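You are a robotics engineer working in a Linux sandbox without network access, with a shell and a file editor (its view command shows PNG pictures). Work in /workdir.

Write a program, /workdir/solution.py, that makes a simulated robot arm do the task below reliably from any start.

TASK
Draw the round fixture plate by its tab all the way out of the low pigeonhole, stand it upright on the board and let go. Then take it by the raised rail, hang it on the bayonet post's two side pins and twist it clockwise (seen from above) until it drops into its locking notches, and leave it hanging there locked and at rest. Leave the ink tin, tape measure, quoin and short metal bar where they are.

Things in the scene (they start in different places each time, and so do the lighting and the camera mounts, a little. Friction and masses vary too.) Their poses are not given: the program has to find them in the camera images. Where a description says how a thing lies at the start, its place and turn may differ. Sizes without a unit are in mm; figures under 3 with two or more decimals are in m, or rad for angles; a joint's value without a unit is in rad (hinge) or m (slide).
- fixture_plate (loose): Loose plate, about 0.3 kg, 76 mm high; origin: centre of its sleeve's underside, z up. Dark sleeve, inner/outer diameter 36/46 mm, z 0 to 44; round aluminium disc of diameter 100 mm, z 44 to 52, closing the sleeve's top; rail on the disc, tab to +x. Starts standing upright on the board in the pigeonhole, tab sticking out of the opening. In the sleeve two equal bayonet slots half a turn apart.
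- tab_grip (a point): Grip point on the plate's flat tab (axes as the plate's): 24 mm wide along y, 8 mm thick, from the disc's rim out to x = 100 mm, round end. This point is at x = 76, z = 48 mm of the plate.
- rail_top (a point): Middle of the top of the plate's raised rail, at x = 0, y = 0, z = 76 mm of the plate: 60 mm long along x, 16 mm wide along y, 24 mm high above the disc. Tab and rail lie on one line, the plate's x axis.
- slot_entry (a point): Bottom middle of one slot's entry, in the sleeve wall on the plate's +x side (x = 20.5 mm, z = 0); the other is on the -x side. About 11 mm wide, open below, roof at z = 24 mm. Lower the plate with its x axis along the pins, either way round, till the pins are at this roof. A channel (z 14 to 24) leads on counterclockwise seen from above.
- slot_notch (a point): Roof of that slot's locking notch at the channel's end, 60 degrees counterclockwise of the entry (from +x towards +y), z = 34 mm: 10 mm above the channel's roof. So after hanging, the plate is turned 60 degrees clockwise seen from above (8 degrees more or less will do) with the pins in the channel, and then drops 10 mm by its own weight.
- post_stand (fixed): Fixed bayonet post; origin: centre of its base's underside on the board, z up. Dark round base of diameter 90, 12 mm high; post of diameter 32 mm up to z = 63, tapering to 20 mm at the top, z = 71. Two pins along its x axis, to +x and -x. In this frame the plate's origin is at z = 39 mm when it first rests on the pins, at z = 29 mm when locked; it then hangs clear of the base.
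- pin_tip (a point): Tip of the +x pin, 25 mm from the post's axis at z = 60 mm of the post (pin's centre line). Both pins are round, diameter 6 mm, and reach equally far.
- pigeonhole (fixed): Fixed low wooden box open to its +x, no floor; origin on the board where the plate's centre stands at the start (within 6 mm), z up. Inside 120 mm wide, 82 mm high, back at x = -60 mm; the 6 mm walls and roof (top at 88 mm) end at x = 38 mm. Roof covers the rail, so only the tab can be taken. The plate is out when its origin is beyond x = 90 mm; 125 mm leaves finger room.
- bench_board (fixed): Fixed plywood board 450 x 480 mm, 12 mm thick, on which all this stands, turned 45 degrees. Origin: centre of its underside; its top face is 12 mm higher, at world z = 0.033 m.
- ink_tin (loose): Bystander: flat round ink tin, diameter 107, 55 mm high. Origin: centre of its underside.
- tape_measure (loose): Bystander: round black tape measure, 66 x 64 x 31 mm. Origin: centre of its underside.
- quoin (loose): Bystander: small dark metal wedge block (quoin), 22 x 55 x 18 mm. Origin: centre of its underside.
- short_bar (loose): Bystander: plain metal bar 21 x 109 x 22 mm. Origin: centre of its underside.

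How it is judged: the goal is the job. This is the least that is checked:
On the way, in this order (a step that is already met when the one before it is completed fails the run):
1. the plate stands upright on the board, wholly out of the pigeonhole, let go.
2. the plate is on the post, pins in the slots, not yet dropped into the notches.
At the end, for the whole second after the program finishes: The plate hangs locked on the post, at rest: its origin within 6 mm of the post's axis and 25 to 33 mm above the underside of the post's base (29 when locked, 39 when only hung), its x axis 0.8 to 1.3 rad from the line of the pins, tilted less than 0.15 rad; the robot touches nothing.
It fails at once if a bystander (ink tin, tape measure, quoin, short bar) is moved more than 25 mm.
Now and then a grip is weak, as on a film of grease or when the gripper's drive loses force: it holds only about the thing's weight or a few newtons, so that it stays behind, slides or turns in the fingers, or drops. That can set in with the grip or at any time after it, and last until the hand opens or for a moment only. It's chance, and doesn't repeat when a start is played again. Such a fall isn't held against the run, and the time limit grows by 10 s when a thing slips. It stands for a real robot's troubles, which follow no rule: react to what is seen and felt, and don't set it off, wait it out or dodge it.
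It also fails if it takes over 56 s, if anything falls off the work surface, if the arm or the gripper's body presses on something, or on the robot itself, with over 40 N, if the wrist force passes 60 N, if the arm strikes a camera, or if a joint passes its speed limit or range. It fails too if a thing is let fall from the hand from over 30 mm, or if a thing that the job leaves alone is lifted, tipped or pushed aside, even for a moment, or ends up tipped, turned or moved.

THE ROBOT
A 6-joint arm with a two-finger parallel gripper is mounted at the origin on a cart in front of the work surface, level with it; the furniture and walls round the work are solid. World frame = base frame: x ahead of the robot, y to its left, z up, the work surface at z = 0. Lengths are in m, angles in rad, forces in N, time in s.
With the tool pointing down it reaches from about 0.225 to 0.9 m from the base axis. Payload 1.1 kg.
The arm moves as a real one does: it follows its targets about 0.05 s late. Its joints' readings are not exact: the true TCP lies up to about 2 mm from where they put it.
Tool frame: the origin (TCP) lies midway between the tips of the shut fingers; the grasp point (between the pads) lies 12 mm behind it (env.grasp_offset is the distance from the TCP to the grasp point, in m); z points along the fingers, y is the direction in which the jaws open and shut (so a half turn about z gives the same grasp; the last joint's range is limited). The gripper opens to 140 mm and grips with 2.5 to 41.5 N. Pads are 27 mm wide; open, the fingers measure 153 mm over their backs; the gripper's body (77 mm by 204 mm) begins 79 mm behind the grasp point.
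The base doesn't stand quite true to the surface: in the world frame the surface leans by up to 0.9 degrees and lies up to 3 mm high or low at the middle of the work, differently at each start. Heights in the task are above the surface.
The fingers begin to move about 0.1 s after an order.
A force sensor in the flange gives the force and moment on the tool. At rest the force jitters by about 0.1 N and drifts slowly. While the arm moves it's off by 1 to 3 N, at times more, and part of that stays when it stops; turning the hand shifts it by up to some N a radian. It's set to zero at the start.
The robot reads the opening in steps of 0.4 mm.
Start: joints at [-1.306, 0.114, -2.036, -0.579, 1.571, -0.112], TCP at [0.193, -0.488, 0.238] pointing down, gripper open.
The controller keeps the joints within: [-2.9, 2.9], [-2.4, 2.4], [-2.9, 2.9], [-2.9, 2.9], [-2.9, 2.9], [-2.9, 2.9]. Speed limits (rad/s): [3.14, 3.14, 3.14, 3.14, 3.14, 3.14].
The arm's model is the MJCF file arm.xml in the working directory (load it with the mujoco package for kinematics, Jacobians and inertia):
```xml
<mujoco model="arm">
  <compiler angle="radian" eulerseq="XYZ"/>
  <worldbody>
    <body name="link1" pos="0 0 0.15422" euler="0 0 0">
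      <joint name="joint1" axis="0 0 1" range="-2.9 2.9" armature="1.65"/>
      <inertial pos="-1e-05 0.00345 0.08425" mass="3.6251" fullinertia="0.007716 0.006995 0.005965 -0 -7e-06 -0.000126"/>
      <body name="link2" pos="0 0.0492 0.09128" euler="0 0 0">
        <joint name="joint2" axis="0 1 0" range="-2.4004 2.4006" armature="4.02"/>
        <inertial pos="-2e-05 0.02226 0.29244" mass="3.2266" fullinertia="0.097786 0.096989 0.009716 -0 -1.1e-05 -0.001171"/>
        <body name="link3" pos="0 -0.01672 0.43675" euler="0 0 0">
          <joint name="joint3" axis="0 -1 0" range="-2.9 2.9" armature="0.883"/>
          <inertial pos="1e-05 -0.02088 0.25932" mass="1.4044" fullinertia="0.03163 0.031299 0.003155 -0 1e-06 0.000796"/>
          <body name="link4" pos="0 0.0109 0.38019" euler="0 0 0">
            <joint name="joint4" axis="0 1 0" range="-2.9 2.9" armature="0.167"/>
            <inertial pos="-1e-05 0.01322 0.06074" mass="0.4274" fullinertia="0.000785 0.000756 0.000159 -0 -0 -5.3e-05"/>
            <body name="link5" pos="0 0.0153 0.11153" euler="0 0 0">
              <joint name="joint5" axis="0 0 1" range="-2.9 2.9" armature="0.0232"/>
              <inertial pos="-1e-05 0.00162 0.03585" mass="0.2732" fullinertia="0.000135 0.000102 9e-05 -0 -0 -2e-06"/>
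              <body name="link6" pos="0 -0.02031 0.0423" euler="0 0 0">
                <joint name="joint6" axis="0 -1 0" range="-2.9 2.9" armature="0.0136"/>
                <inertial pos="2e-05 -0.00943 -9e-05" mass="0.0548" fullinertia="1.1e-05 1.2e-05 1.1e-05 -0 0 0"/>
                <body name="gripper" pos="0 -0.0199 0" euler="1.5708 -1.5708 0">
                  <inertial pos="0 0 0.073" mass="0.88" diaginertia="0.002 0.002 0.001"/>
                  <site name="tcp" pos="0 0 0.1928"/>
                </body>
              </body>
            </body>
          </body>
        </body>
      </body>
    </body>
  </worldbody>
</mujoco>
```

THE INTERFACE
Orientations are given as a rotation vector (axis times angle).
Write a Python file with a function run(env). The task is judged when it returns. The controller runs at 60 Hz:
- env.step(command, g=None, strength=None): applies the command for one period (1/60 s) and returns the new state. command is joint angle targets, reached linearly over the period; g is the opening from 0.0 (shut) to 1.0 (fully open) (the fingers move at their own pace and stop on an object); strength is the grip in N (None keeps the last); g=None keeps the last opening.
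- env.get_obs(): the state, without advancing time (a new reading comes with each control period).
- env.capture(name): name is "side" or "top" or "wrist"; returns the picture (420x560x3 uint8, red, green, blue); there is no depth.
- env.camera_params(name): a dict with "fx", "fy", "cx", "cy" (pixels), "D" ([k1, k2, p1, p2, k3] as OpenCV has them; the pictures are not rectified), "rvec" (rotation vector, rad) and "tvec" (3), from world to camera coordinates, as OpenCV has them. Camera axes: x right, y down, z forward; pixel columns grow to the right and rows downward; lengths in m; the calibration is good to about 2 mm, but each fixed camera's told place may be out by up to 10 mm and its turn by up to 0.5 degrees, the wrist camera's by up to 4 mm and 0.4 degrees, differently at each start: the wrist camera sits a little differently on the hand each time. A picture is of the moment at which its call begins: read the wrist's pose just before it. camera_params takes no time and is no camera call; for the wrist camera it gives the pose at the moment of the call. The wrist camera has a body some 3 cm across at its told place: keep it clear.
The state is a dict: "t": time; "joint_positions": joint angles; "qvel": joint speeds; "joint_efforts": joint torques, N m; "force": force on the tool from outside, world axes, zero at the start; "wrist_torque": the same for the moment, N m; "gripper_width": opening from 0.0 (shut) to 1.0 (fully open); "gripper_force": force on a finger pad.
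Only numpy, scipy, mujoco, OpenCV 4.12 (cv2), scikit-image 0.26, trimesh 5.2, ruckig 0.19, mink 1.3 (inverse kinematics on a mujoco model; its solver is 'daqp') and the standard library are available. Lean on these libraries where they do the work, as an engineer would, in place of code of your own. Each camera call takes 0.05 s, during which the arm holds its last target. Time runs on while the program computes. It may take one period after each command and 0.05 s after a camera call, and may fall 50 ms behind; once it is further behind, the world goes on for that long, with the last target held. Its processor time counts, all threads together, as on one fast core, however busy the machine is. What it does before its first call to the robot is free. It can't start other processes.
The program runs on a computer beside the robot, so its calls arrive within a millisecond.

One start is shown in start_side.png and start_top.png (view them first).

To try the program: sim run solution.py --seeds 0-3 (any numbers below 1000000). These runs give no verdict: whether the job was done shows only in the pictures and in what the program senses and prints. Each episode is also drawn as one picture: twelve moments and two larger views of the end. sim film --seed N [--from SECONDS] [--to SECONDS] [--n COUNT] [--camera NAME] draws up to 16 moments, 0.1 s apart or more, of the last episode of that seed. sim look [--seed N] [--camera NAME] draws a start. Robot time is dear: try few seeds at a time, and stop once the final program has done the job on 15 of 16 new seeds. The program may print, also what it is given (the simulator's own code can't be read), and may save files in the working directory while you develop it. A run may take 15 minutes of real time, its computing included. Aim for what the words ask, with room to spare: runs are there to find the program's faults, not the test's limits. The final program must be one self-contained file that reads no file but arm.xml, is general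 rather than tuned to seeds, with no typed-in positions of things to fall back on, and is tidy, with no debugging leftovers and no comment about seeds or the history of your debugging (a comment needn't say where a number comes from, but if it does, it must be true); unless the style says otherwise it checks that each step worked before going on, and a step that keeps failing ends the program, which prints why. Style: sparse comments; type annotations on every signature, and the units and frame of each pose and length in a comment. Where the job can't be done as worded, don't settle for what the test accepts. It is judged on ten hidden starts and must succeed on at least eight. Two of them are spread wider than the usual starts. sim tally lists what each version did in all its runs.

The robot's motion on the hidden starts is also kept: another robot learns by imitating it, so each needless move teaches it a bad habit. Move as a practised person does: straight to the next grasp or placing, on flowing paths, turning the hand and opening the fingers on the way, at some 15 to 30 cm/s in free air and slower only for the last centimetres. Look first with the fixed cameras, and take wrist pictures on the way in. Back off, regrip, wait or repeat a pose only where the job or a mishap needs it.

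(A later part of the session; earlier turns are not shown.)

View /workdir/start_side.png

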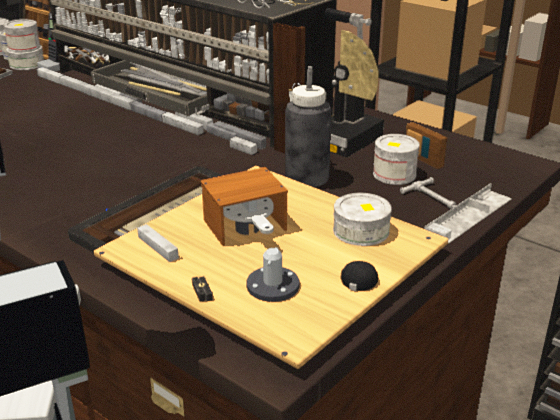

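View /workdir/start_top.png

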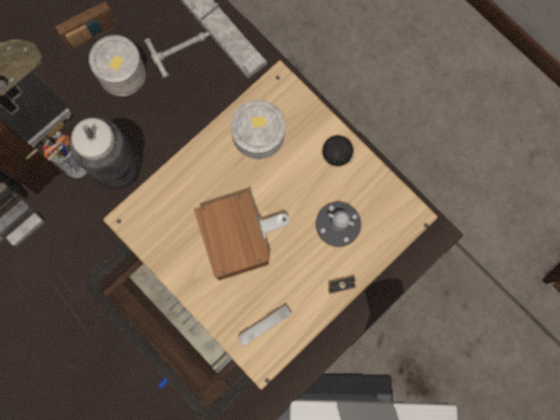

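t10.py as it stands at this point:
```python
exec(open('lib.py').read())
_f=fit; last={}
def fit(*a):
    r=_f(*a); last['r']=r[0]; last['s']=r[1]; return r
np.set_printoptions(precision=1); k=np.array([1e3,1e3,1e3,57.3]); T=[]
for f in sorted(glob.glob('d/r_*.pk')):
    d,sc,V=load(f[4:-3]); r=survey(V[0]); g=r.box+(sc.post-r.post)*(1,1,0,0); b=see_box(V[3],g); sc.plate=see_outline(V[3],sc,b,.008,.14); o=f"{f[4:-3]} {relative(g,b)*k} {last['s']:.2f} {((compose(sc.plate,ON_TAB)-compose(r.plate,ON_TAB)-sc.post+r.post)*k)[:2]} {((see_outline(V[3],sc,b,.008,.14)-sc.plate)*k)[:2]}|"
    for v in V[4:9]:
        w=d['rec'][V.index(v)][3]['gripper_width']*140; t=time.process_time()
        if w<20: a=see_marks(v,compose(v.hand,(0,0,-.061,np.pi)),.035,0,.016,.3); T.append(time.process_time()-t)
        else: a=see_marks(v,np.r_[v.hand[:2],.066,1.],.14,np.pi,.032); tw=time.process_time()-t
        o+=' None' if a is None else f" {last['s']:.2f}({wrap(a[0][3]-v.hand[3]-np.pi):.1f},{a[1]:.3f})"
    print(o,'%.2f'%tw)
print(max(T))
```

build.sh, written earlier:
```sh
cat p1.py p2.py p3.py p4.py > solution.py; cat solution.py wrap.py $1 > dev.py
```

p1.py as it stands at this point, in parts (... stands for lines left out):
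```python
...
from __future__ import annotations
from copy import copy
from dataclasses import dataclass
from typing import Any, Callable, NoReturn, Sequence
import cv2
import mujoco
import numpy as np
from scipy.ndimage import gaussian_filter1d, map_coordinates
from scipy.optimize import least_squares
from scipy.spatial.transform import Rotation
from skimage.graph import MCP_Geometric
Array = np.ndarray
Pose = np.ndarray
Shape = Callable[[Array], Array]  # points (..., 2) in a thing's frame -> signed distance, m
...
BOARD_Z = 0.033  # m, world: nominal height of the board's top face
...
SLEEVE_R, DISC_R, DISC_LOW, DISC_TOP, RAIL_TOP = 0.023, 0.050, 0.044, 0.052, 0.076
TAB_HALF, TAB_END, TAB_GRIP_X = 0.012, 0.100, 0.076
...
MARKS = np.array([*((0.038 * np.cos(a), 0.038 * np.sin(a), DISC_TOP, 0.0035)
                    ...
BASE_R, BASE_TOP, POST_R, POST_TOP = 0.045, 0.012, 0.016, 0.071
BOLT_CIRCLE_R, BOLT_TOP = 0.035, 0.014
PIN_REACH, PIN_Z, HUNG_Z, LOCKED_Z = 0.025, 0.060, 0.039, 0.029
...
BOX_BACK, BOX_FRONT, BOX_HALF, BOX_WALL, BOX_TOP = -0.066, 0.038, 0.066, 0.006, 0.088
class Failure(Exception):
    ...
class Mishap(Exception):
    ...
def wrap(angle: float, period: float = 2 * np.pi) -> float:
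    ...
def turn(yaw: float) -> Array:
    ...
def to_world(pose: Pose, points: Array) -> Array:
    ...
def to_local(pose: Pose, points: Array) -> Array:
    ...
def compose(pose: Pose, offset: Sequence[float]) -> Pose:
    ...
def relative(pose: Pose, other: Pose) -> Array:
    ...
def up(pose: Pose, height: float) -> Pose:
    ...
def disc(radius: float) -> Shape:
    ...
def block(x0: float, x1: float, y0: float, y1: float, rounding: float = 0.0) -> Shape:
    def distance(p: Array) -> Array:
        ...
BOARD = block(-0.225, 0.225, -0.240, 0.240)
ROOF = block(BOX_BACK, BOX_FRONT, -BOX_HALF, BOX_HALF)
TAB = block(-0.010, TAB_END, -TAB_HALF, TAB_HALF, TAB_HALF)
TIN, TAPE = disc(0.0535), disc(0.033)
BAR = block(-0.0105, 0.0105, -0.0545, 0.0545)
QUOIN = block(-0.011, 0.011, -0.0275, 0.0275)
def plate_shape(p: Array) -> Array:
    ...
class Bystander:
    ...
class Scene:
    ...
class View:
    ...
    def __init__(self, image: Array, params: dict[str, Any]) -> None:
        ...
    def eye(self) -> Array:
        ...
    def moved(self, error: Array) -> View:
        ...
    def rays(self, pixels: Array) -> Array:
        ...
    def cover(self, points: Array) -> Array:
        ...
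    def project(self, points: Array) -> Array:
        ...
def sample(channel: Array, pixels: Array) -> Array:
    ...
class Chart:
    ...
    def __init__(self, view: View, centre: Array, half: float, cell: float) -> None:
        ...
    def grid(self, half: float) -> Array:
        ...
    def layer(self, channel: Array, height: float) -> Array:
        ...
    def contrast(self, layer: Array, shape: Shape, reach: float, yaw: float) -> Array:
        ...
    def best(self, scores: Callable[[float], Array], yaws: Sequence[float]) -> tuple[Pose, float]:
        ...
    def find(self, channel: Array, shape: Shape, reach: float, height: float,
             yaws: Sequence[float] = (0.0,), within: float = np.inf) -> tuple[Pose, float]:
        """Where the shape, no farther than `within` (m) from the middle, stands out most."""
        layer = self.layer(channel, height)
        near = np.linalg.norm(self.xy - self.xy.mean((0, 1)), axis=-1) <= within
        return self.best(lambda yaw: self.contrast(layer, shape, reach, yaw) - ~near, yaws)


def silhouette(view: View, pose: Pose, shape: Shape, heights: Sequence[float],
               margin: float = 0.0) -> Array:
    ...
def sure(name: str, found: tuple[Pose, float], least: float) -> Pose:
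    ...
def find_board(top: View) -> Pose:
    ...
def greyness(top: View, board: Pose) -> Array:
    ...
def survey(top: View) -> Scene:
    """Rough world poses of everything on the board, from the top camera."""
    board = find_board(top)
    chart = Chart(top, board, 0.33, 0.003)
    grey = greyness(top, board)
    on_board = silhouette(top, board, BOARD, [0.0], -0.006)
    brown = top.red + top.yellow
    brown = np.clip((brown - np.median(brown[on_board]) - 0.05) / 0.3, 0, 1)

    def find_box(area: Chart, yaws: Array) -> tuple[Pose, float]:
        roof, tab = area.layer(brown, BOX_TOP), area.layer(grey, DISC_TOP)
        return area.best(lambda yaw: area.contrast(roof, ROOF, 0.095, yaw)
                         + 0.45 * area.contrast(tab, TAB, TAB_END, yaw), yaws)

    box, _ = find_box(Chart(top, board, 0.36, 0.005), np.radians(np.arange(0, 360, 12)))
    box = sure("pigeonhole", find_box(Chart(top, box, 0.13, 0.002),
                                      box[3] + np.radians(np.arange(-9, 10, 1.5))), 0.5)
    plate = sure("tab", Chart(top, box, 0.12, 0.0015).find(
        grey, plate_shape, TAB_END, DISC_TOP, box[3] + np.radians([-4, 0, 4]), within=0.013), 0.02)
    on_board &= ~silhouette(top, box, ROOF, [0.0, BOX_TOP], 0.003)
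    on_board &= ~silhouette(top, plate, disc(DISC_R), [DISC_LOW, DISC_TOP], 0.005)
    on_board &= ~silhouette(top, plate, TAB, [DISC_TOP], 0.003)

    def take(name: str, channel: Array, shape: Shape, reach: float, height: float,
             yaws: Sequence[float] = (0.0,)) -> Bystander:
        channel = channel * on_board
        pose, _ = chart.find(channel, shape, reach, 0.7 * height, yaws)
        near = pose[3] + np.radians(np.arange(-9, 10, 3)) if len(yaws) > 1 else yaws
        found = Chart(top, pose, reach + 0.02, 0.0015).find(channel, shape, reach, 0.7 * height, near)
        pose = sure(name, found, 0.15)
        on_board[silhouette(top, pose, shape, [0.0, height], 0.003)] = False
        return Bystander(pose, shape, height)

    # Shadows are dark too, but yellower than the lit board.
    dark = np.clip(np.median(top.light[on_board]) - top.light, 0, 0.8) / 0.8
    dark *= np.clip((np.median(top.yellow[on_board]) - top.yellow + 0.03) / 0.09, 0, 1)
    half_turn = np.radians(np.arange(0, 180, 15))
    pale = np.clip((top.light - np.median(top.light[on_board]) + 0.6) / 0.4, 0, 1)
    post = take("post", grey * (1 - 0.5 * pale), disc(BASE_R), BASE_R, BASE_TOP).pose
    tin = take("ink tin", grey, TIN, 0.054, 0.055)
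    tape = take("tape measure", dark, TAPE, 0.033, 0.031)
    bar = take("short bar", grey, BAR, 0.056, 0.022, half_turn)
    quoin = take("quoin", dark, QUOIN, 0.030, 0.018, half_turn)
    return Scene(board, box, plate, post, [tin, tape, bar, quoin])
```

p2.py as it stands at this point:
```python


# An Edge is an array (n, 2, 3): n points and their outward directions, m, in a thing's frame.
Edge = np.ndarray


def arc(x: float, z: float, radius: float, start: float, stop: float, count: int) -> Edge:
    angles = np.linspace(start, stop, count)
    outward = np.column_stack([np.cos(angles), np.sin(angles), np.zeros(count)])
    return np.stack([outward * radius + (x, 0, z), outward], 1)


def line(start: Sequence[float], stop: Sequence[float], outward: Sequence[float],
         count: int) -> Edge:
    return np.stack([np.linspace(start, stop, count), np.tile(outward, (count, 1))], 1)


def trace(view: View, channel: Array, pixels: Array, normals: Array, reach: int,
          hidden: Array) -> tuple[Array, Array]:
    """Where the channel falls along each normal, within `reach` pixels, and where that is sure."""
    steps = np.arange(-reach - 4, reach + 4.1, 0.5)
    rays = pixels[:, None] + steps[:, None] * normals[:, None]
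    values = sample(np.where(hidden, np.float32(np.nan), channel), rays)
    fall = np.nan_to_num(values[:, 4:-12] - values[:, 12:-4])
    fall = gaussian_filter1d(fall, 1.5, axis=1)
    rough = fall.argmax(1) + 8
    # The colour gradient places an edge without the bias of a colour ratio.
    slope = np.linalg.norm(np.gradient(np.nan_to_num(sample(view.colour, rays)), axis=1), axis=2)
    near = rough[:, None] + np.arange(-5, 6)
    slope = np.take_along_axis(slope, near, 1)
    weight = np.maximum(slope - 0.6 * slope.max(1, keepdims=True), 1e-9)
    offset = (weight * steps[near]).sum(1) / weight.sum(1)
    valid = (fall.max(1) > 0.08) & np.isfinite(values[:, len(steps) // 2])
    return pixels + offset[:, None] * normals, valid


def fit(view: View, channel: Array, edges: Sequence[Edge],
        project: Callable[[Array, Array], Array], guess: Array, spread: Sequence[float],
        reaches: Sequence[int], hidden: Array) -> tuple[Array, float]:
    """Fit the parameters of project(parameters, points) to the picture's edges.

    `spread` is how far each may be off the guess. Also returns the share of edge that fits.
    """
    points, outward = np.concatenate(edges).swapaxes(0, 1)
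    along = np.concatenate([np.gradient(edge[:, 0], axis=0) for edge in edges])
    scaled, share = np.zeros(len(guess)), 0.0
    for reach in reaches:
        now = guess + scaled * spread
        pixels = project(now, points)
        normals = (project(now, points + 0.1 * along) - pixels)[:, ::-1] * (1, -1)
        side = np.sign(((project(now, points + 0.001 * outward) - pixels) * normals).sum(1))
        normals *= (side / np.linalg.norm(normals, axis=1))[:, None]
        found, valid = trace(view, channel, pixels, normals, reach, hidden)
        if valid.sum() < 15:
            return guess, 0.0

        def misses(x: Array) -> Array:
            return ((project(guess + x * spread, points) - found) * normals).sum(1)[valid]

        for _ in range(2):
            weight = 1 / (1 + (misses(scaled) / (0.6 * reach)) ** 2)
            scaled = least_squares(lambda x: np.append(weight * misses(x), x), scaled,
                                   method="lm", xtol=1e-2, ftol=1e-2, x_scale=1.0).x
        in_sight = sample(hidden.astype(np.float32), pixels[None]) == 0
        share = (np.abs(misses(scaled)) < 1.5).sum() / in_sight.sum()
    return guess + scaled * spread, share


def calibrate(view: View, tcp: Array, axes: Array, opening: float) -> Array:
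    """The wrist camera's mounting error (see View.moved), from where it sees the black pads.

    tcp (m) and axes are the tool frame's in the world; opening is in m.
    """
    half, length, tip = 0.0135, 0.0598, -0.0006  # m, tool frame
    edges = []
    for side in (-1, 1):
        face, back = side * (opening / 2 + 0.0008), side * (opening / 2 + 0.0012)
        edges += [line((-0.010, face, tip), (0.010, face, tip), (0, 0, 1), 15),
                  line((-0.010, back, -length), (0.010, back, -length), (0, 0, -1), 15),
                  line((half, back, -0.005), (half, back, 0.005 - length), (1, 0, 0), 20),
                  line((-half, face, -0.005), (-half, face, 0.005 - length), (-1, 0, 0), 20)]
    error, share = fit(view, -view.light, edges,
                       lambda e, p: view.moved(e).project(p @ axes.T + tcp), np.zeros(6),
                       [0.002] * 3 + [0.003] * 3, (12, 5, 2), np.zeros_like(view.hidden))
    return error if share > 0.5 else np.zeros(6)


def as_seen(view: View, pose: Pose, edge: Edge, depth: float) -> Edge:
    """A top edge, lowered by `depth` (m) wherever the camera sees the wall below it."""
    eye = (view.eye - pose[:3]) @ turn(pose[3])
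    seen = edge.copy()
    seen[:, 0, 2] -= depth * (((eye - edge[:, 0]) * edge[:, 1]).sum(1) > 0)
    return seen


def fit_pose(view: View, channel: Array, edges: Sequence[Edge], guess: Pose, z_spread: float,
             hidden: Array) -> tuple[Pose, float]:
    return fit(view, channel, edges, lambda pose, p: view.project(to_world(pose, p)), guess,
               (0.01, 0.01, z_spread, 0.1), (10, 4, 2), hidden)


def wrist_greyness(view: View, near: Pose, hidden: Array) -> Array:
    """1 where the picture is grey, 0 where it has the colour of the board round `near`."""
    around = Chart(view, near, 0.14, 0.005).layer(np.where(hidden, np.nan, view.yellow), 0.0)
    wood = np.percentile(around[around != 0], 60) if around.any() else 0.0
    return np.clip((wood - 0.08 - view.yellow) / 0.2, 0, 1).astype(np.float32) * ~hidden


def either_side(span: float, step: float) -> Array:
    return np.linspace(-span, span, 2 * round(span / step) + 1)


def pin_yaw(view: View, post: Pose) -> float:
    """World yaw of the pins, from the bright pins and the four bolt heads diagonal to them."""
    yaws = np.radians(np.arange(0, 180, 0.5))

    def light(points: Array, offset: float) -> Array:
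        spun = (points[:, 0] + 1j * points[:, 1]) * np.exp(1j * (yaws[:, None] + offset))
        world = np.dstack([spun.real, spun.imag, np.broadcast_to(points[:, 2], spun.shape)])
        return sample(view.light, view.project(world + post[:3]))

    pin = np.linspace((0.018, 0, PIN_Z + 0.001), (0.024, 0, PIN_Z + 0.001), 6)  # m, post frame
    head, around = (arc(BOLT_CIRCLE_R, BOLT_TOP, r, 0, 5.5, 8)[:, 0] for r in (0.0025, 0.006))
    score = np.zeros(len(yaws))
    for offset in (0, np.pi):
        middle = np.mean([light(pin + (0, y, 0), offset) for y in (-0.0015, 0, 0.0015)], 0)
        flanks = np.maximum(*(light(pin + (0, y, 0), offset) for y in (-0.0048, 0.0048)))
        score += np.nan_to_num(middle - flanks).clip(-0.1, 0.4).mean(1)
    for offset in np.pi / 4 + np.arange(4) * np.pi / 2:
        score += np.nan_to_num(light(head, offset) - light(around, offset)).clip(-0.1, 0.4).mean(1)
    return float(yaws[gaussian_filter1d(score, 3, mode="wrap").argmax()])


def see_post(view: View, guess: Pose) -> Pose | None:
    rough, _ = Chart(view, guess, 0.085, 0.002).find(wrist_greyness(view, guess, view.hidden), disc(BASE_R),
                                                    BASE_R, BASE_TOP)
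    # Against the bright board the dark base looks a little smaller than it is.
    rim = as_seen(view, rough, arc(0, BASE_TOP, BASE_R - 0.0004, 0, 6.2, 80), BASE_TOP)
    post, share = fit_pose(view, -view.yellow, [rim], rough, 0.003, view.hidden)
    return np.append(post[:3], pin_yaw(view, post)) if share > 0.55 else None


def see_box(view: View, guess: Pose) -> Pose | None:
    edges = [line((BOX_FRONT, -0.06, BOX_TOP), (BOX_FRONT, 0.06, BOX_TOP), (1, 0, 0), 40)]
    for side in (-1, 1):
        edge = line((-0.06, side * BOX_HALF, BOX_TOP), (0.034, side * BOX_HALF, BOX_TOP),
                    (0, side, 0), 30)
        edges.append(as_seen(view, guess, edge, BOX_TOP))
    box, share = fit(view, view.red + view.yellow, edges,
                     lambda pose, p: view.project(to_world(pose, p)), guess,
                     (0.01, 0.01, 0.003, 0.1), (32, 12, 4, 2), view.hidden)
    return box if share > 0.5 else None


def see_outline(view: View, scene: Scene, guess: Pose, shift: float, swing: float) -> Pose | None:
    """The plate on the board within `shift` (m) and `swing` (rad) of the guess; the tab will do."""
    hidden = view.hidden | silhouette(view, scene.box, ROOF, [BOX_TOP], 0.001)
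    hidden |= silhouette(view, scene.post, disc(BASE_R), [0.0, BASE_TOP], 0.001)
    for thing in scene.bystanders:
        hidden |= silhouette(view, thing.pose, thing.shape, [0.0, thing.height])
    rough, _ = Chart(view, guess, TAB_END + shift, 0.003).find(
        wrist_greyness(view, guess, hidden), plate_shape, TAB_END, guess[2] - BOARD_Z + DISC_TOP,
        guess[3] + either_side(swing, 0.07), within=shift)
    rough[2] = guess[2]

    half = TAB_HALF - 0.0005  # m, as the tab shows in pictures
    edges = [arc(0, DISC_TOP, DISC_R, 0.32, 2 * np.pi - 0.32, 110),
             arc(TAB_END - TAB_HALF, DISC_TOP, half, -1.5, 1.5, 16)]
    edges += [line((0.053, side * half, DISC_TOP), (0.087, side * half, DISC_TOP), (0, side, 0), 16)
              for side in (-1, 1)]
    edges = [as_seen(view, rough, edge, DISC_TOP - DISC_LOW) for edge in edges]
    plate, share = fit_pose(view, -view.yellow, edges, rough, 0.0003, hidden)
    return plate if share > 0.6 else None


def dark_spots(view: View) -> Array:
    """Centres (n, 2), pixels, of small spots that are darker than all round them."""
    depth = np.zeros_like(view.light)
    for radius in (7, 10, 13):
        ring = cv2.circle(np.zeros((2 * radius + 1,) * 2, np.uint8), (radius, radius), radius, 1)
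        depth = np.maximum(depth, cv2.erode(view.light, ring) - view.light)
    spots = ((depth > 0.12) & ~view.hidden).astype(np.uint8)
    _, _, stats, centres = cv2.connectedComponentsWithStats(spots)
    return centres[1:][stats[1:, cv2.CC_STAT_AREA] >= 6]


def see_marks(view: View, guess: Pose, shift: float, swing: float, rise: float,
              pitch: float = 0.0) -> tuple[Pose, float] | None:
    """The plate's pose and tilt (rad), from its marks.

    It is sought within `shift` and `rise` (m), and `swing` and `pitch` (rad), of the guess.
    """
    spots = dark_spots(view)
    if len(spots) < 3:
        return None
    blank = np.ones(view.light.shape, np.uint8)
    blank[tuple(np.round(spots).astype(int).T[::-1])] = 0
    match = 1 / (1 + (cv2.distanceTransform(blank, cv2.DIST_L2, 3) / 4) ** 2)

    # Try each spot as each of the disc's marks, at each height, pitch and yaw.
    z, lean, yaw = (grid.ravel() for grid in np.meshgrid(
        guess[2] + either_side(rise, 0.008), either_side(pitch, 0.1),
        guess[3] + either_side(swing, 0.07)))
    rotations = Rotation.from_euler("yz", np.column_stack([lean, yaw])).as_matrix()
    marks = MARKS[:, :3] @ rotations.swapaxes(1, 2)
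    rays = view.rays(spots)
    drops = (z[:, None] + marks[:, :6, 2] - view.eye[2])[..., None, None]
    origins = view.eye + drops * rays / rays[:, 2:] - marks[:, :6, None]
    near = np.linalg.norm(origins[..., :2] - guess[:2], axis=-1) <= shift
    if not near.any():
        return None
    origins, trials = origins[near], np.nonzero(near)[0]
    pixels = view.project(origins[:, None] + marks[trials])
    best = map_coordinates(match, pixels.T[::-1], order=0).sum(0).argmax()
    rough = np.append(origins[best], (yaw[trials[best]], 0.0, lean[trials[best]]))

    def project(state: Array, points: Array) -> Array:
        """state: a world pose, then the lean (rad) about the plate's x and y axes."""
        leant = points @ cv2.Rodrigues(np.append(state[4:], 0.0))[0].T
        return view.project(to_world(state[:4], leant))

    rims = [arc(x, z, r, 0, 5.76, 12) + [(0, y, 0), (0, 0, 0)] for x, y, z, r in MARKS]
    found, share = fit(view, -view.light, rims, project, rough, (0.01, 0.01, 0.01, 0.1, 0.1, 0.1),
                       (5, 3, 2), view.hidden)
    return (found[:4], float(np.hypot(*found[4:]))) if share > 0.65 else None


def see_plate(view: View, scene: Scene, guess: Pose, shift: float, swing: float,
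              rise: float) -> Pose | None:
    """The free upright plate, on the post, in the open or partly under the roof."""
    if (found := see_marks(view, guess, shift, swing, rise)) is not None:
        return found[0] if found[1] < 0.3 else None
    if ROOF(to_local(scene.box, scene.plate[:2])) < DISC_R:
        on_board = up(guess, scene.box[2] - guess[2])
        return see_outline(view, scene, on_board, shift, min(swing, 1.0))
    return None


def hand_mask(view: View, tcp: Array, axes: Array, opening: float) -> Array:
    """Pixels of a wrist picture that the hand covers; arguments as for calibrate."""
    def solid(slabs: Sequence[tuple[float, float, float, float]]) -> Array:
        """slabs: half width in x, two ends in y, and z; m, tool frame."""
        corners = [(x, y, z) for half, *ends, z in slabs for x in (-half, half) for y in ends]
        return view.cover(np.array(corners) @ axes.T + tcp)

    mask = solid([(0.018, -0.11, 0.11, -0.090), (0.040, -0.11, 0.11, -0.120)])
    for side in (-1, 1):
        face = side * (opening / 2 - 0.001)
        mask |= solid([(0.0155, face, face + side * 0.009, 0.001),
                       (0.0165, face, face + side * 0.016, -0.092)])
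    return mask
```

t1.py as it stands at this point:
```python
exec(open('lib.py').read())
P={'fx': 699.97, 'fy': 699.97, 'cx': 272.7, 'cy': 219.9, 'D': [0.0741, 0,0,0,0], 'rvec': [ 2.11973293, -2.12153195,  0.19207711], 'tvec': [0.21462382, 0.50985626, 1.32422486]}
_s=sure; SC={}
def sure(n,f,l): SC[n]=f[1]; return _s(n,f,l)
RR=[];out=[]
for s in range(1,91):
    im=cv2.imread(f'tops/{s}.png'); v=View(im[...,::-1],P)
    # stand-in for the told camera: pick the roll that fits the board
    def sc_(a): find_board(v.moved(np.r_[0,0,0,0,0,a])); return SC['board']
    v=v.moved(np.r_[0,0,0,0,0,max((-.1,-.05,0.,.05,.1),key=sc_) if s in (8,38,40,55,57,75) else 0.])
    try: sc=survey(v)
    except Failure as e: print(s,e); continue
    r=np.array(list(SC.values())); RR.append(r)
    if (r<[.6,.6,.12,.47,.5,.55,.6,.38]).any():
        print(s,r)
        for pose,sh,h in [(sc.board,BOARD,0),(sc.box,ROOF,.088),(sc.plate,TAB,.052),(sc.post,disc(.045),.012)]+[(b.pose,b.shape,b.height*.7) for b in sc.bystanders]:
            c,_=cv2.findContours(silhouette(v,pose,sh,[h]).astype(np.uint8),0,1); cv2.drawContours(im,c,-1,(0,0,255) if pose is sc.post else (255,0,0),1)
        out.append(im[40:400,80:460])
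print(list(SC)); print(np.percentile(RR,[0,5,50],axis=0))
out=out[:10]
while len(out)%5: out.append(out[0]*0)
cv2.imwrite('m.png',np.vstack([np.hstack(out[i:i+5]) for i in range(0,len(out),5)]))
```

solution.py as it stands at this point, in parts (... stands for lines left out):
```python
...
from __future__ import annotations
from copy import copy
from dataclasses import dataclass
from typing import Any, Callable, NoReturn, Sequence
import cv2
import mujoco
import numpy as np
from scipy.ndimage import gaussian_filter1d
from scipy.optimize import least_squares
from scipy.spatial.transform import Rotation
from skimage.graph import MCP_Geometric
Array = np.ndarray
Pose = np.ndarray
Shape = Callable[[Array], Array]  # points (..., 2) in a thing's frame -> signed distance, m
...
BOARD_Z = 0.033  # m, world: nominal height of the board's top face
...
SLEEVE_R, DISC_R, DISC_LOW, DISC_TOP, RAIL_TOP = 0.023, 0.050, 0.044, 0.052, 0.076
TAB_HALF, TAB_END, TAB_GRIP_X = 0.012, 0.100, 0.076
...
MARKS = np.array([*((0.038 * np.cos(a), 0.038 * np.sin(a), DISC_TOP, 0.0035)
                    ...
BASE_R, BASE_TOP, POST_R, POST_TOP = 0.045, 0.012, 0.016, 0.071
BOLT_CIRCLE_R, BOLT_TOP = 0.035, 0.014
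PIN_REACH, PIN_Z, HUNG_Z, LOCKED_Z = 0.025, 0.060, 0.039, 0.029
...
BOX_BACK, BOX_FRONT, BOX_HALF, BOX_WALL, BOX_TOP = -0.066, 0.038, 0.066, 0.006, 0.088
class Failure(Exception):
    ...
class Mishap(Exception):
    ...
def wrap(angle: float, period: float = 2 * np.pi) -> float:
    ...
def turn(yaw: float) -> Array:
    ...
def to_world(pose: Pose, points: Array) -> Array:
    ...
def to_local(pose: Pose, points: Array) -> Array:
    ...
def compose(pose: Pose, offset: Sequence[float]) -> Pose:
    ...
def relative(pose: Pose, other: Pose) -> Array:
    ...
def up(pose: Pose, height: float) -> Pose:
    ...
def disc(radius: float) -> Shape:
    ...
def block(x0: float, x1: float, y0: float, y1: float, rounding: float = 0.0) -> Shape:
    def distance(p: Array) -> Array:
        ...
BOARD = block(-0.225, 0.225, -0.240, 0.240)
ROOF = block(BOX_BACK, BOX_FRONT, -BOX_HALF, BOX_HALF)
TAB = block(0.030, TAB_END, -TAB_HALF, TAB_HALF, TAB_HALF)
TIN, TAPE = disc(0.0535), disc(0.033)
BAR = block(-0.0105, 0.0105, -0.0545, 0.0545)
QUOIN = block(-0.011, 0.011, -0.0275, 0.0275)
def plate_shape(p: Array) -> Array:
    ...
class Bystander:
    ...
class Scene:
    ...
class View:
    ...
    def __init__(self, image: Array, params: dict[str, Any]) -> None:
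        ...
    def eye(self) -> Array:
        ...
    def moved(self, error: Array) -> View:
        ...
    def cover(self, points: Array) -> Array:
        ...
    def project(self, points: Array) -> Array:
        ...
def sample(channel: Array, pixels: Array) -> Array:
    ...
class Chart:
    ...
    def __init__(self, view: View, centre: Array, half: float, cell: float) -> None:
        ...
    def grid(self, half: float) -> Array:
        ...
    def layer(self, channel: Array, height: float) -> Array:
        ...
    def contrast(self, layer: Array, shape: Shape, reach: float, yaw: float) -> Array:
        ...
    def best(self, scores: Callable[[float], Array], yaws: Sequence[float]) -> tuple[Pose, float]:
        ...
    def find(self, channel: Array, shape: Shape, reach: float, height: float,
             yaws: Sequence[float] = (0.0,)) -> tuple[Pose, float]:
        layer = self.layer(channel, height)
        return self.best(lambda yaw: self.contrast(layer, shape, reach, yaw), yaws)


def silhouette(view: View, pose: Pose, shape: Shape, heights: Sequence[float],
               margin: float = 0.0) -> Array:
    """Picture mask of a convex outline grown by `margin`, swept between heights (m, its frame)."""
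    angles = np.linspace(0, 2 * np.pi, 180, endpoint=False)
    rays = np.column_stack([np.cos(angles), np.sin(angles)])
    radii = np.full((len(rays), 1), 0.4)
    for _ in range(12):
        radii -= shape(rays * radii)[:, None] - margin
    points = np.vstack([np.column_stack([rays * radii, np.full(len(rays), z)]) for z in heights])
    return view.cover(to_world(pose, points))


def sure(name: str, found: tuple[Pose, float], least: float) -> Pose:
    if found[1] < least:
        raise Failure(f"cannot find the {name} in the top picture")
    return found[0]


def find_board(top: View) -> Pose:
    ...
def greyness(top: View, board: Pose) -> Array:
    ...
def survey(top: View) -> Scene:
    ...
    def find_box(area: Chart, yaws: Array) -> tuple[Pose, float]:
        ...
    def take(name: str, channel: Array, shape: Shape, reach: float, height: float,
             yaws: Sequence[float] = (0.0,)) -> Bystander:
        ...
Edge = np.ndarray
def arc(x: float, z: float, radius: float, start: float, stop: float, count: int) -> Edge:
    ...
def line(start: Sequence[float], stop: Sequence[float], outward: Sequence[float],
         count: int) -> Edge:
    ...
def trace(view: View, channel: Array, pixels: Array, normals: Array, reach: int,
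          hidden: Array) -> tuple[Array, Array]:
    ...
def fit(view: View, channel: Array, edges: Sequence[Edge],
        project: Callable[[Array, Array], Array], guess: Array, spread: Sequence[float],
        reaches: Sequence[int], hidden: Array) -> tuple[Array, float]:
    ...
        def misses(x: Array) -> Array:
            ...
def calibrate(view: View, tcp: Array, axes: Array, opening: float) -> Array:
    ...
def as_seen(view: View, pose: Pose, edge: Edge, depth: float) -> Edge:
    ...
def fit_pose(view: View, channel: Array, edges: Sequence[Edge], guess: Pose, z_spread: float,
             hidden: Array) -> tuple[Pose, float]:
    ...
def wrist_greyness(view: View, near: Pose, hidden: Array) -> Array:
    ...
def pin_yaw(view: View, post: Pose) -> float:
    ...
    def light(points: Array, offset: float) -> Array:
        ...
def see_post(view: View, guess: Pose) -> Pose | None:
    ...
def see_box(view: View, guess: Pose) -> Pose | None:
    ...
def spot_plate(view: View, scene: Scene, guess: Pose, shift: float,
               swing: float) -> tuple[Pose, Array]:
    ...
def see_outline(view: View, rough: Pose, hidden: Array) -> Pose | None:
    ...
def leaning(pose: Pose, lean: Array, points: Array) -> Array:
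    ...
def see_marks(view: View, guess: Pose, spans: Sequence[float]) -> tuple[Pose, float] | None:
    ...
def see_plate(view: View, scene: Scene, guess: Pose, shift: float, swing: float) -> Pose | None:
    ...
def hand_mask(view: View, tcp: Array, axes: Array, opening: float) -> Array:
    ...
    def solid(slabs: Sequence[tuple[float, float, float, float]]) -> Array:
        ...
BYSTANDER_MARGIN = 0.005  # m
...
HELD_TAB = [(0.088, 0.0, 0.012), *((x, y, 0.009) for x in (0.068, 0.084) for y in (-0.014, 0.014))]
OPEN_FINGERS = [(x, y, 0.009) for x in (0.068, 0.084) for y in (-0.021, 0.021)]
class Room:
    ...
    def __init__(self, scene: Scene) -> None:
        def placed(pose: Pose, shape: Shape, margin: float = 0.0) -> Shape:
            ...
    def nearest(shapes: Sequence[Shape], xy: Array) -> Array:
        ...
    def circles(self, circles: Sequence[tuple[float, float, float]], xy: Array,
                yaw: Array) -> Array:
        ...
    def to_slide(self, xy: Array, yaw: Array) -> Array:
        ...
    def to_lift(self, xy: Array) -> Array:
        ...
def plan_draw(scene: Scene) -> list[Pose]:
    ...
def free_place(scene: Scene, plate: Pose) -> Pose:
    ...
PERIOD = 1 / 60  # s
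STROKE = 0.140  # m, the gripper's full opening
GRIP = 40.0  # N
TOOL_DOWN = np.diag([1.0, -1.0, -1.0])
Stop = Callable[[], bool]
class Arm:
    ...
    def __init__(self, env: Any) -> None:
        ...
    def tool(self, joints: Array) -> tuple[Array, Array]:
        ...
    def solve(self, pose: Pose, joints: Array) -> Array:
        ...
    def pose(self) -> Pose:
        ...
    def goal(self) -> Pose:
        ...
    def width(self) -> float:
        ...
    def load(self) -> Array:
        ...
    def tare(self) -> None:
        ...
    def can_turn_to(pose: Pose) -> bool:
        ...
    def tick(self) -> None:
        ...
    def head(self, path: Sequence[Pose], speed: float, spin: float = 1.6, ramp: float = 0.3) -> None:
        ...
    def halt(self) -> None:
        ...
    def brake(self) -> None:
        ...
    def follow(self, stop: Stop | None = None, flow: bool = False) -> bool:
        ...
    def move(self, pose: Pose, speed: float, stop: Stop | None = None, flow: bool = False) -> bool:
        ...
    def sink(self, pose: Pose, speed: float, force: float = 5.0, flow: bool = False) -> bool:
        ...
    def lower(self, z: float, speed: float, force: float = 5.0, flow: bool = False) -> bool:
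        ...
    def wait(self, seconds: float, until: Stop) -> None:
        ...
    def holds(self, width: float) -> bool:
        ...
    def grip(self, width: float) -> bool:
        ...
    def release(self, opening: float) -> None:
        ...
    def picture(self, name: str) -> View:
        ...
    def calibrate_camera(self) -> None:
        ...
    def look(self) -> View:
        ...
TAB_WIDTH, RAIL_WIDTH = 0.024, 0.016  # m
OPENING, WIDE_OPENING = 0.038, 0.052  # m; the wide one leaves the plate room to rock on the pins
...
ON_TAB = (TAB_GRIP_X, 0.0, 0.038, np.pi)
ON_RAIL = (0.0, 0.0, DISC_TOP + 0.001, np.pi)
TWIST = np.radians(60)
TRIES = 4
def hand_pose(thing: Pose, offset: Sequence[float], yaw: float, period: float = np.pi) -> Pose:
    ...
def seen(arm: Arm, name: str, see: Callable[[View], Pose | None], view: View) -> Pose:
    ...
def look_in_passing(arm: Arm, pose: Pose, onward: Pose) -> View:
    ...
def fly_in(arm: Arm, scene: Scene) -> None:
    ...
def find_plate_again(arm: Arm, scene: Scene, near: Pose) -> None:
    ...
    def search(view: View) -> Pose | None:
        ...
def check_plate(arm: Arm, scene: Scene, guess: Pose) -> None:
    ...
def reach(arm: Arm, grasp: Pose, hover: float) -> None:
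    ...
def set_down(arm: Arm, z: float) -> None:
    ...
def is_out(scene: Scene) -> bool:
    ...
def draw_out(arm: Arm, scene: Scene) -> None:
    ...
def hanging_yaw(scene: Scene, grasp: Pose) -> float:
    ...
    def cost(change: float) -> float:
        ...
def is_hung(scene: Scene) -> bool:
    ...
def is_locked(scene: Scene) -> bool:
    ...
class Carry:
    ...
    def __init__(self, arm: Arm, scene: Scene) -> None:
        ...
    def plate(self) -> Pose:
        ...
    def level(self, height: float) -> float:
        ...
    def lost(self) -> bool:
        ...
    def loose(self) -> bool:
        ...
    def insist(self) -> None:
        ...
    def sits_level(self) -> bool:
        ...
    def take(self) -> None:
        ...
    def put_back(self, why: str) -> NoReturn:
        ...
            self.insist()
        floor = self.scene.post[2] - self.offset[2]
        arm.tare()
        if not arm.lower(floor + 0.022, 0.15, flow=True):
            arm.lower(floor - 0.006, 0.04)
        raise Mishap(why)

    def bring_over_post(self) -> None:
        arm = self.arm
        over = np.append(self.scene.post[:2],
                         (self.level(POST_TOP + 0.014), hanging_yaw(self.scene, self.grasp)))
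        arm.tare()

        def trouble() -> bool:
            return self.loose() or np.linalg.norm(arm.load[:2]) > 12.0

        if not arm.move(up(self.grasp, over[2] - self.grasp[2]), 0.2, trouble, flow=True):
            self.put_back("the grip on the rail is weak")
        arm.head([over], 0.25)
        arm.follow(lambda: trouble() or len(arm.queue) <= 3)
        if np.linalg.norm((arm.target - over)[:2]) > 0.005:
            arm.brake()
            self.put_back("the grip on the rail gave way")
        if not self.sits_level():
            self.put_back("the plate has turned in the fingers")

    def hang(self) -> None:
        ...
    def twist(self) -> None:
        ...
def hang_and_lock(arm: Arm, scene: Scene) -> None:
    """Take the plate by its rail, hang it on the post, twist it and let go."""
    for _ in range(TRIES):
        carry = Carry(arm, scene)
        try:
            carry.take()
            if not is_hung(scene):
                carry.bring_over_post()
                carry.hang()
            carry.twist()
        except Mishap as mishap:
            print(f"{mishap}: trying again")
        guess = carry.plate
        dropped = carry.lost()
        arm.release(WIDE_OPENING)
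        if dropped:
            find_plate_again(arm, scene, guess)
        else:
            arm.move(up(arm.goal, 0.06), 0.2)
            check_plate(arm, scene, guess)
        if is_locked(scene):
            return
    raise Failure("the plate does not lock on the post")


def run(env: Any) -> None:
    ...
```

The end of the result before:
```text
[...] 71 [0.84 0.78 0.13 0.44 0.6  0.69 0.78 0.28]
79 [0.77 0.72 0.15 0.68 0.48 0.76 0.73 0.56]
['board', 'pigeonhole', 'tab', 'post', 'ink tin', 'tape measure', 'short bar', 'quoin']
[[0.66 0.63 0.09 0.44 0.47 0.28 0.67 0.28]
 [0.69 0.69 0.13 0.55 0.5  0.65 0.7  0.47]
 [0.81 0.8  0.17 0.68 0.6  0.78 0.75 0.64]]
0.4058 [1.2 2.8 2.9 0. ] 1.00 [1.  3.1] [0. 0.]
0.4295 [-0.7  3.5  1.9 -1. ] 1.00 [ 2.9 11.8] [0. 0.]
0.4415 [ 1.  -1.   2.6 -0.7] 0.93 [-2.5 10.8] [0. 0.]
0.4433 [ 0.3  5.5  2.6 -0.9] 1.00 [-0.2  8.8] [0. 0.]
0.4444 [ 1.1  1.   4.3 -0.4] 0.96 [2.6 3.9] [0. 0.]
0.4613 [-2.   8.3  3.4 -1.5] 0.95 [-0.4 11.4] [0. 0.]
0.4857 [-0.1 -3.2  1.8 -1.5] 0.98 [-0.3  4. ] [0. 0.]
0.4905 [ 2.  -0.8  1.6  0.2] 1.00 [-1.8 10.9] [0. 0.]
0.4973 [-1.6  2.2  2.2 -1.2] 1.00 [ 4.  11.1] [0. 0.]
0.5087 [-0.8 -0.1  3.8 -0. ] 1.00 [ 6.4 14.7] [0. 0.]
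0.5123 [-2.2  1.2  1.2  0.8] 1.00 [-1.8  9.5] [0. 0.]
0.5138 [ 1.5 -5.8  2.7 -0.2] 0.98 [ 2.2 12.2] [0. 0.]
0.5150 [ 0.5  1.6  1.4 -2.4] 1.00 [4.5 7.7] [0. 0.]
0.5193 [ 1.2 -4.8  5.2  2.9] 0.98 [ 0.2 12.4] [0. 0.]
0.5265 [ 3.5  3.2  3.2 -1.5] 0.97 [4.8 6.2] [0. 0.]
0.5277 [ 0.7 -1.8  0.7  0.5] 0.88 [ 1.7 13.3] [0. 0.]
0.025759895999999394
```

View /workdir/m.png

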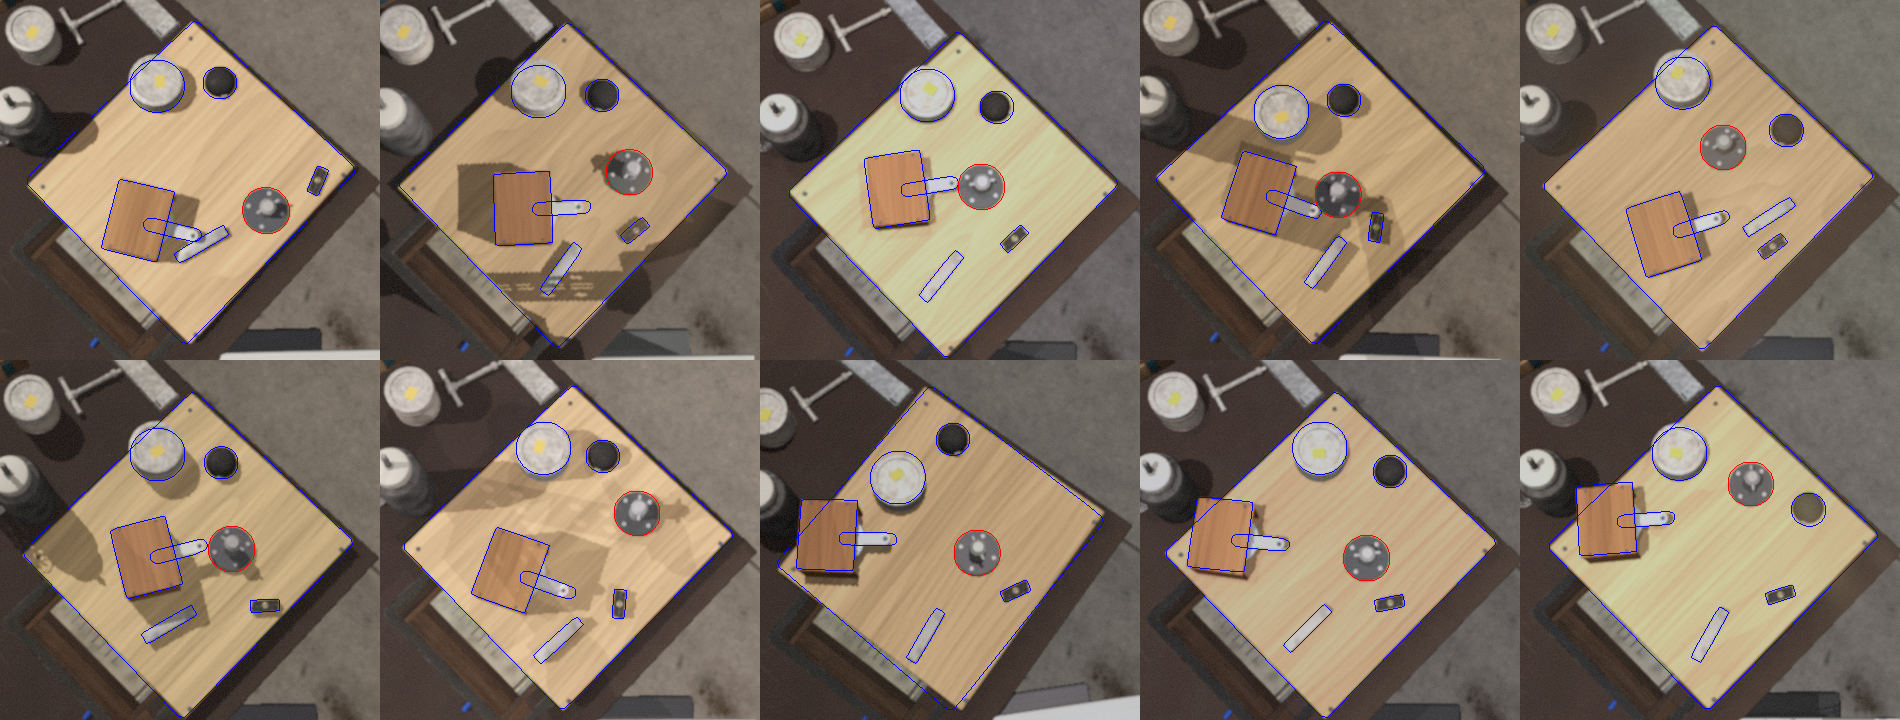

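```bash
cd /workdir; python3 - <<'E'
s=open('p1.py').read()
a=s.index("    pale = "); b=s.index('    post = take(')
s=s[:a]+s[b:]; s=s.replace("grey * (1 - 0.5 * pale)","grey")
s=s.replace("+ 0.03) / 0.09, 0, 1)","+ 0.04) / 0.1, 0.15, 1)").replace("sure(name, found, 0.15)","sure(name, found, 0.06)")
s=s.replace('''             yaws: Sequence[float] = (0.0,), within: float = np.inf) -> tuple[Pose, float]:
        """Where the shape, no farther than `within` (m) from the middle, stands out most."""
        layer = self.layer(channel, height)
        near = np.linalg.norm(self.xy - self.xy.mean((0, 1)), axis=-1) <= within
        return self.best(lambda yaw: self.contrast(layer, shape, reach, yaw) - ~near, yaws)''','''             yaws: Sequence[float] = (0.0,)) -> tuple[Pose, float]:
        """Where a shape that extends `reach` (m) from its origin stands out most, and how much."""
        layer = self.layer(channel, height)
        return self.best(lambda yaw: self.contrast(layer, shape, reach, yaw), yaws)


def either_side(span: float, step: float) -> Array:
    return np.linspace(-span, span, 2 * round(span / step) + 1)


def spot_plate(view: View, grey: Array, hidden: Array, guess: Pose, shift: float,
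               swing: float) -> tuple[Pose, float]:
    """Rough pose of the partly hidden plate within `shift` (m) and `swing` (rad) of the guess."""
    chart = Chart(view, guess, TAB_END + shift, 0.002)
    layer = chart.layer(np.float32(grey - 0.5) * ~hidden, guess[2] - BOARD_Z + DISC_TOP)
    far = np.linalg.norm(chart.xy - guess[:2], axis=-1) > shift

    def scores(yaw: float) -> Array:
        distance = plate_shape(chart.grid(TAB_END + 0.002) @ turn(yaw)[:2, :2])
        inside = np.clip(0.5 - distance / chart.cell, 0, 1)
        return cv2.filter2D(layer, -1, inside / inside.sum()) - far

    rough, score = chart.best(scores, guess[3] + either_side(swing, 0.05))
    return up(rough, guess[2] - rough[2]), score''')
a=s.index('    plate = sure("tab"'); b=s.index('    on_board &= ~silhouette(top, box, ROOF')
s=s[:a]+'''    under_roof = silhouette(top, box, ROOF, [BOX_TOP])
    plate = sure("tab", spot_plate(top, grey, under_roof, box, 0.013, 0.1), 0.0)
'''+s[b:]
open('p1.py','w').write(s)
s=open('p2.py').read()
a=s.index("def either_side"); b=s.index("def pin_yaw"); s=s[:a]+s[b:]
a=s.index("    rough, _ = Chart(view, guess, TAB_END"); b=s.index("\n    half = TAB_HALF")
s=s[:a]+"    rough, _ = spot_plate(view, wrist_greyness(view, guess, hidden), hidden, guess, shift, swing)\n"+s[b:]
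open('p2.py','w').write(s)
s=open('t1.py').read()
s=s.replace("    r=np.array(list","    ch=Chart(v,sc.board,.33,.003); c=ch.contrast(ch.layer(greyness(v,sc.board)*~silhouette(v,sc.plate,disc(.1),[.05]),.01),disc(.045),.045,0); SC['runner-up']=c[np.linalg.norm(ch.xy-sc.post[:2],axis=-1)>.05].max()\n    r=np.array(list").replace("[.6,.6,.12,.47,.5,.55,.6,.38]","[.6,.6,.02,.77,.4,.55,.6,.38,0]").replace("[0,5,50]","[0,5,50,100]")
open('t1.py','w').write(s)
E
python3 t1.py;  python3 t10.py | cut -d'|' -f1
```

```text
34 [0.73 0.73 0.1  0.76 0.58 0.63 0.72 0.39 0.43]
66 [0.83 0.77 0.09 0.86 0.64 0.33 0.79 0.64 0.41]
71 [0.84 0.78 0.08 0.72 0.6  0.7  0.78 0.29 0.41]
['board', 'pigeonhole', 'tab', 'post', 'ink tin', 'tape measure', 'short bar', 'quoin', 'runner-up']
[[0.66 0.63 0.07 0.72 0.47 0.33 0.67 0.29 0.33]
 [0.69 0.69 0.07 0.8  0.5  0.66 0.7  0.47 0.35]
 [0.81 0.8  0.09 0.88 0.6  0.78 0.75 0.64 0.42]
 [0.87 0.99 0.13 0.91 0.65 0.84 0.8  0.72 0.57]]
0.4058 [1.2 2.8 2.9 0. ] 0.98 [2.6 1.4] [0. 0.]
0.4295 [-0.7  3.5  1.9 -1. ] 1.00 [0.9 1.8] [0. 0.]
0.4415 [ 1.  -1.   2.6 -0.7] 0.93 [0.5 2.8] [0. 0.]
0.4433 [ 0.3  5.5  2.6 -0.9] 1.00 [1.3 0.8] [0. 0.]
0.4444 [ 1.1  1.   4.3 -0.4] 1.00 [0.2 0.9] [0. 0.]
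0.4613 [-2.   8.3  3.4 -1.5] 0.95 [-1.1  3.3] [0. 0.]
0.4857 [-0.1 -3.2  1.8 -1.5] 0.98 [1.2 1. ] [0. 0.]
0.4905 [ 2.  -0.8  1.6  0.2] 1.00 [-0.1  0.3] [0. 0.]
0.4973 [-1.6  2.2  2.2 -1.2] 1.00 [2.2 4. ] [0. 0.]
0.5087 [-0.8 -0.1  3.8 -0. ] 1.00 [1.9 2.7] [0. 0.]
0.5123 [-2.2  1.2  1.2  0.8] 1.00 [0.7 3.4] [0. 0.]
0.5138 [ 1.2 -4.3  2.7 -0.2] 0.98 [1.  2.8] [0. 0.]
0.5150 [ 0.5  1.6  1.4 -2.4] 1.00 [3.5 1.7] [0. 0.]
0.5193 [ 1.2 -4.8  5.2  2.9] 0.98 [-0.6  0.5] [0. 0.]
0.5265 [ 3.5  3.2  3.2 -1.5] 0.97 [0.9 0.7] [0. 0.]
0.5277 [ 0.7 -1.8  0.7  0.5] 0.86 [1.7 1.3] [0. 0.]
0.03151481199999928
```

```bash
cd /workdir; cat > fault.py <<'E'
_F={(.494,.072):('draw_out','follow',25,24,25.5),(.560,.041):('bring_over_post','move',0,20,17.5),(.594,.083):('bring_over_post','follow',30,10,17.5),(.516,.036):('hang','lower',18,12,17.5),(.549,.008):('bring_over_post','follow',15,999,None)}
_S={'n':0}
def FAULT(G,names,g,st):
    p=G['scene'].post; fn,sub,t0,dur,w=_F[min(_F,key=lambda k:np.hypot(k[0]-p[0],k[1]-p[1]))]
    if _S['n'] or (fn in names and names[names.index(fn)-1]==sub):
        _S['n']+=1
        if g>0: _S['n']=9999
        if t0<_S['n']<=t0+dur:
            if _S['n']==t0+1: print('INJECT',fn,sub,w,G['arm'].state['t'])
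            return (g,2.5) if w is None else (w/140,st)
    return g,st
E
sh build.sh fault.py; sim run dev.py --seeds 100,101,102,104,107 | grep -v 'printed'| sed 's/(forces smoothed.*limit)//'
```

```text
seed 100: ran (19.39 s, 0.53 s of it while the program computed)
  peaks : {'wrist_N': 5.93, 'joint_speed': 0.63}
      2.53 see_post [493.9  72.3  34.5 142.5] 1.00
      3.72 see_box [519.7 384.7  34.5 251.1] 0.94
      3.72 see_outline [519.6 381.6  34.4 253.8] 1.00
    INJECT draw_out follow 25.5 5.3417
    the tab slipped or the plate caught
      6.81 see_marks None 0.27
      6.81 see_outline None 0.00
      7.91 see_marks [505.4 343.   33.6 253.7] tilt 0.009 share 0.69 rel post [ 155.7 -221.7   -1.   111.2]
      10.99 see_marks [482.4 270.1  34.2 253.4] tilt 0.008 share 1.00 rel post [ 129.5 -149.9   -0.4  110.9]
      13.86 see_marks [493.3  73.1 120.8 321.5] tilt 0.002 share 1.00 rel post [  0.9  -0.3  86.3 179. ]
      18.04 see_marks [495.2  73.1  63.2 264.1] tilt 0.123 share 0.99 rel post [ -0.6  -1.4  28.7 121.6]
    done: the plate hangs locked on the post
    id 0.5150
seed 101: ran (17.93 s, 0.27 s of it while the program computed)
  peaks : {'wrist_N': 12.49, 'joint_speed': 0.38}
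      2.59 see_post [560.1  41.   34.1  30.5] 1.00
      3.79 see_box [524.9 370.8  33.7 273.6] 1.00
      3.79 see_outline [528.6 372.9  33.8 272.8] 0.86
      6.83 see_marks [535.8 246.5  33.2 272.8] tilt 0.018 share 1.00 rel post [ 83.3 189.4  -0.9 242.3]
    INJECT bring_over_post move 17.5 8.2167
    the grip on the rail is weak: trying again
      9.88 see_marks [539.4 247.2  33.2 272.8] tilt 0.018 share 1.00 rel post [ 86.7 188.2  -0.8 242.3]
      12.50 see_marks [559.8  41.1 119.6 211.1] tilt 0.011 share 1.00 rel post [ -0.3   0.2  85.5 180.6]
      16.58 see_marks [560.3  40.4  63.6 150.7] tilt 0.142 share 1.00 rel post [ -0.2  -0.6  29.5 120.2]
    done: the plate hangs locked on the post
    id 0.5277
seed 102: ran (13.98 s, 0.4 s of it while the program computed)
  peaks : {'wrist_N': 4.79, 'joint_speed': 0.57}
      2.92 see_post [594.1  83.4  32.4 153.5] 1.00
      4.01 see_box [422.1 280.7  34.9 261.6] 1.00
      4.01 see_outline [421.9 280.1  34.8 262.2] 1.00
      7.05 see_marks [405.  158.4  32.3 262.4] tilt 0.005 share 1.00 rel post [202.7  17.2  -0.1 108.9]
    INJECT bring_over_post follow 17.5 9.35
    the rail is not between the fingers: trying again
      10.57 see_marks None 0.19
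      11.07 see_marks None 0.31
      11.63 see_marks None 0.19
      12.13 see_marks None 0.26
    stopped: cannot make out the plate standing upright with the wrist camera
    id 0.4295
seed 104: ran (17.04 s, 0.36 s of it while the program computed)
  peaks : {'wrist_N': 13.95, 'joint_speed': 0.38}
      2.52 see_post [515.8  36.1  32.7   6.5] 1.00
      3.78 see_box [519.4 388.8  36.8 255. ] 1.00
      3.78 see_outline [522.  390.6  36.8 254.4] 1.00
      6.90 see_marks [488.  269.9  34.8 254.4] tilt 0.007 share 0.97 rel post [ -1.2 235.5   2.1 247.9]
      9.88 see_marks [515.   36.  118.6 187.2] tilt 0.007 share 0.96 rel post [ -0.8  -0.   86.  180.7]
    INJECT hang lower 17.5 10.25
    the rail is not between the fingers: trying again
      11.62 see_marks [515.6  33.3  71.3 186.6] tilt 0.186 share 1.00 rel post [ -0.5  -2.7  38.6 180.1]
      15.69 see_marks [516.   33.8  61.7 127.5] tilt 0.018 share 1.00 rel post [  0.   -2.3  29.1 121. ]
    done: the plate hangs locked on the post
    id 0.5087
seed 107: ran (19.05 s, 0.38 s of it while the program computed)
  peaks : {'wrist_N': 17.46, 'joint_speed': 0.43}
      2.57 see_post [549.2   8.3  35.2 132. ] 1.00
      3.68 see_box [490.6 301.2  34.6 279.2] 0.99
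      3.68 see_outline [486.8 301.5  34.6 282.1] 1.00
      6.62 see_marks [510.5 179.4  34.6 282. ] tilt 0.011 share 1.00 rel post [153.  -85.7  -0.6 150. ]
    INJECT bring_over_post follow None 8.675
    the grip on the rail gave way: trying again
      10.68 see_marks [516.2 149.   34.3 281.9] tilt 0.009 share 1.00 rel post [126.6 -69.7  -0.9 149.9]
      13.52 see_marks [548.3  10.1 121.5 311.5] tilt 0.003 share 1.00 rel post [  1.9  -0.6  86.3 179.5]
      17.70 see_marks [551.2   9.2  63.8 253.4] tilt 0.119 share 1.00 rel post [ -0.6  -2.1  28.6 121.4]
    done: the plate hangs locked on the post
    id 0.4905
seed 100 drawn, picture: /workdir/pics/film_29_100.png
seed 101 drawn, picture: /workdir/pics/film_29_101.png
seed 102 drawn, picture: /workdir/pics/film_29_102.png
seed 104 drawn, picture: /workdir/pics/film_29_104.png
seed 107 drawn, picture: /workdir/pics/film_29_107.png
5 run
```

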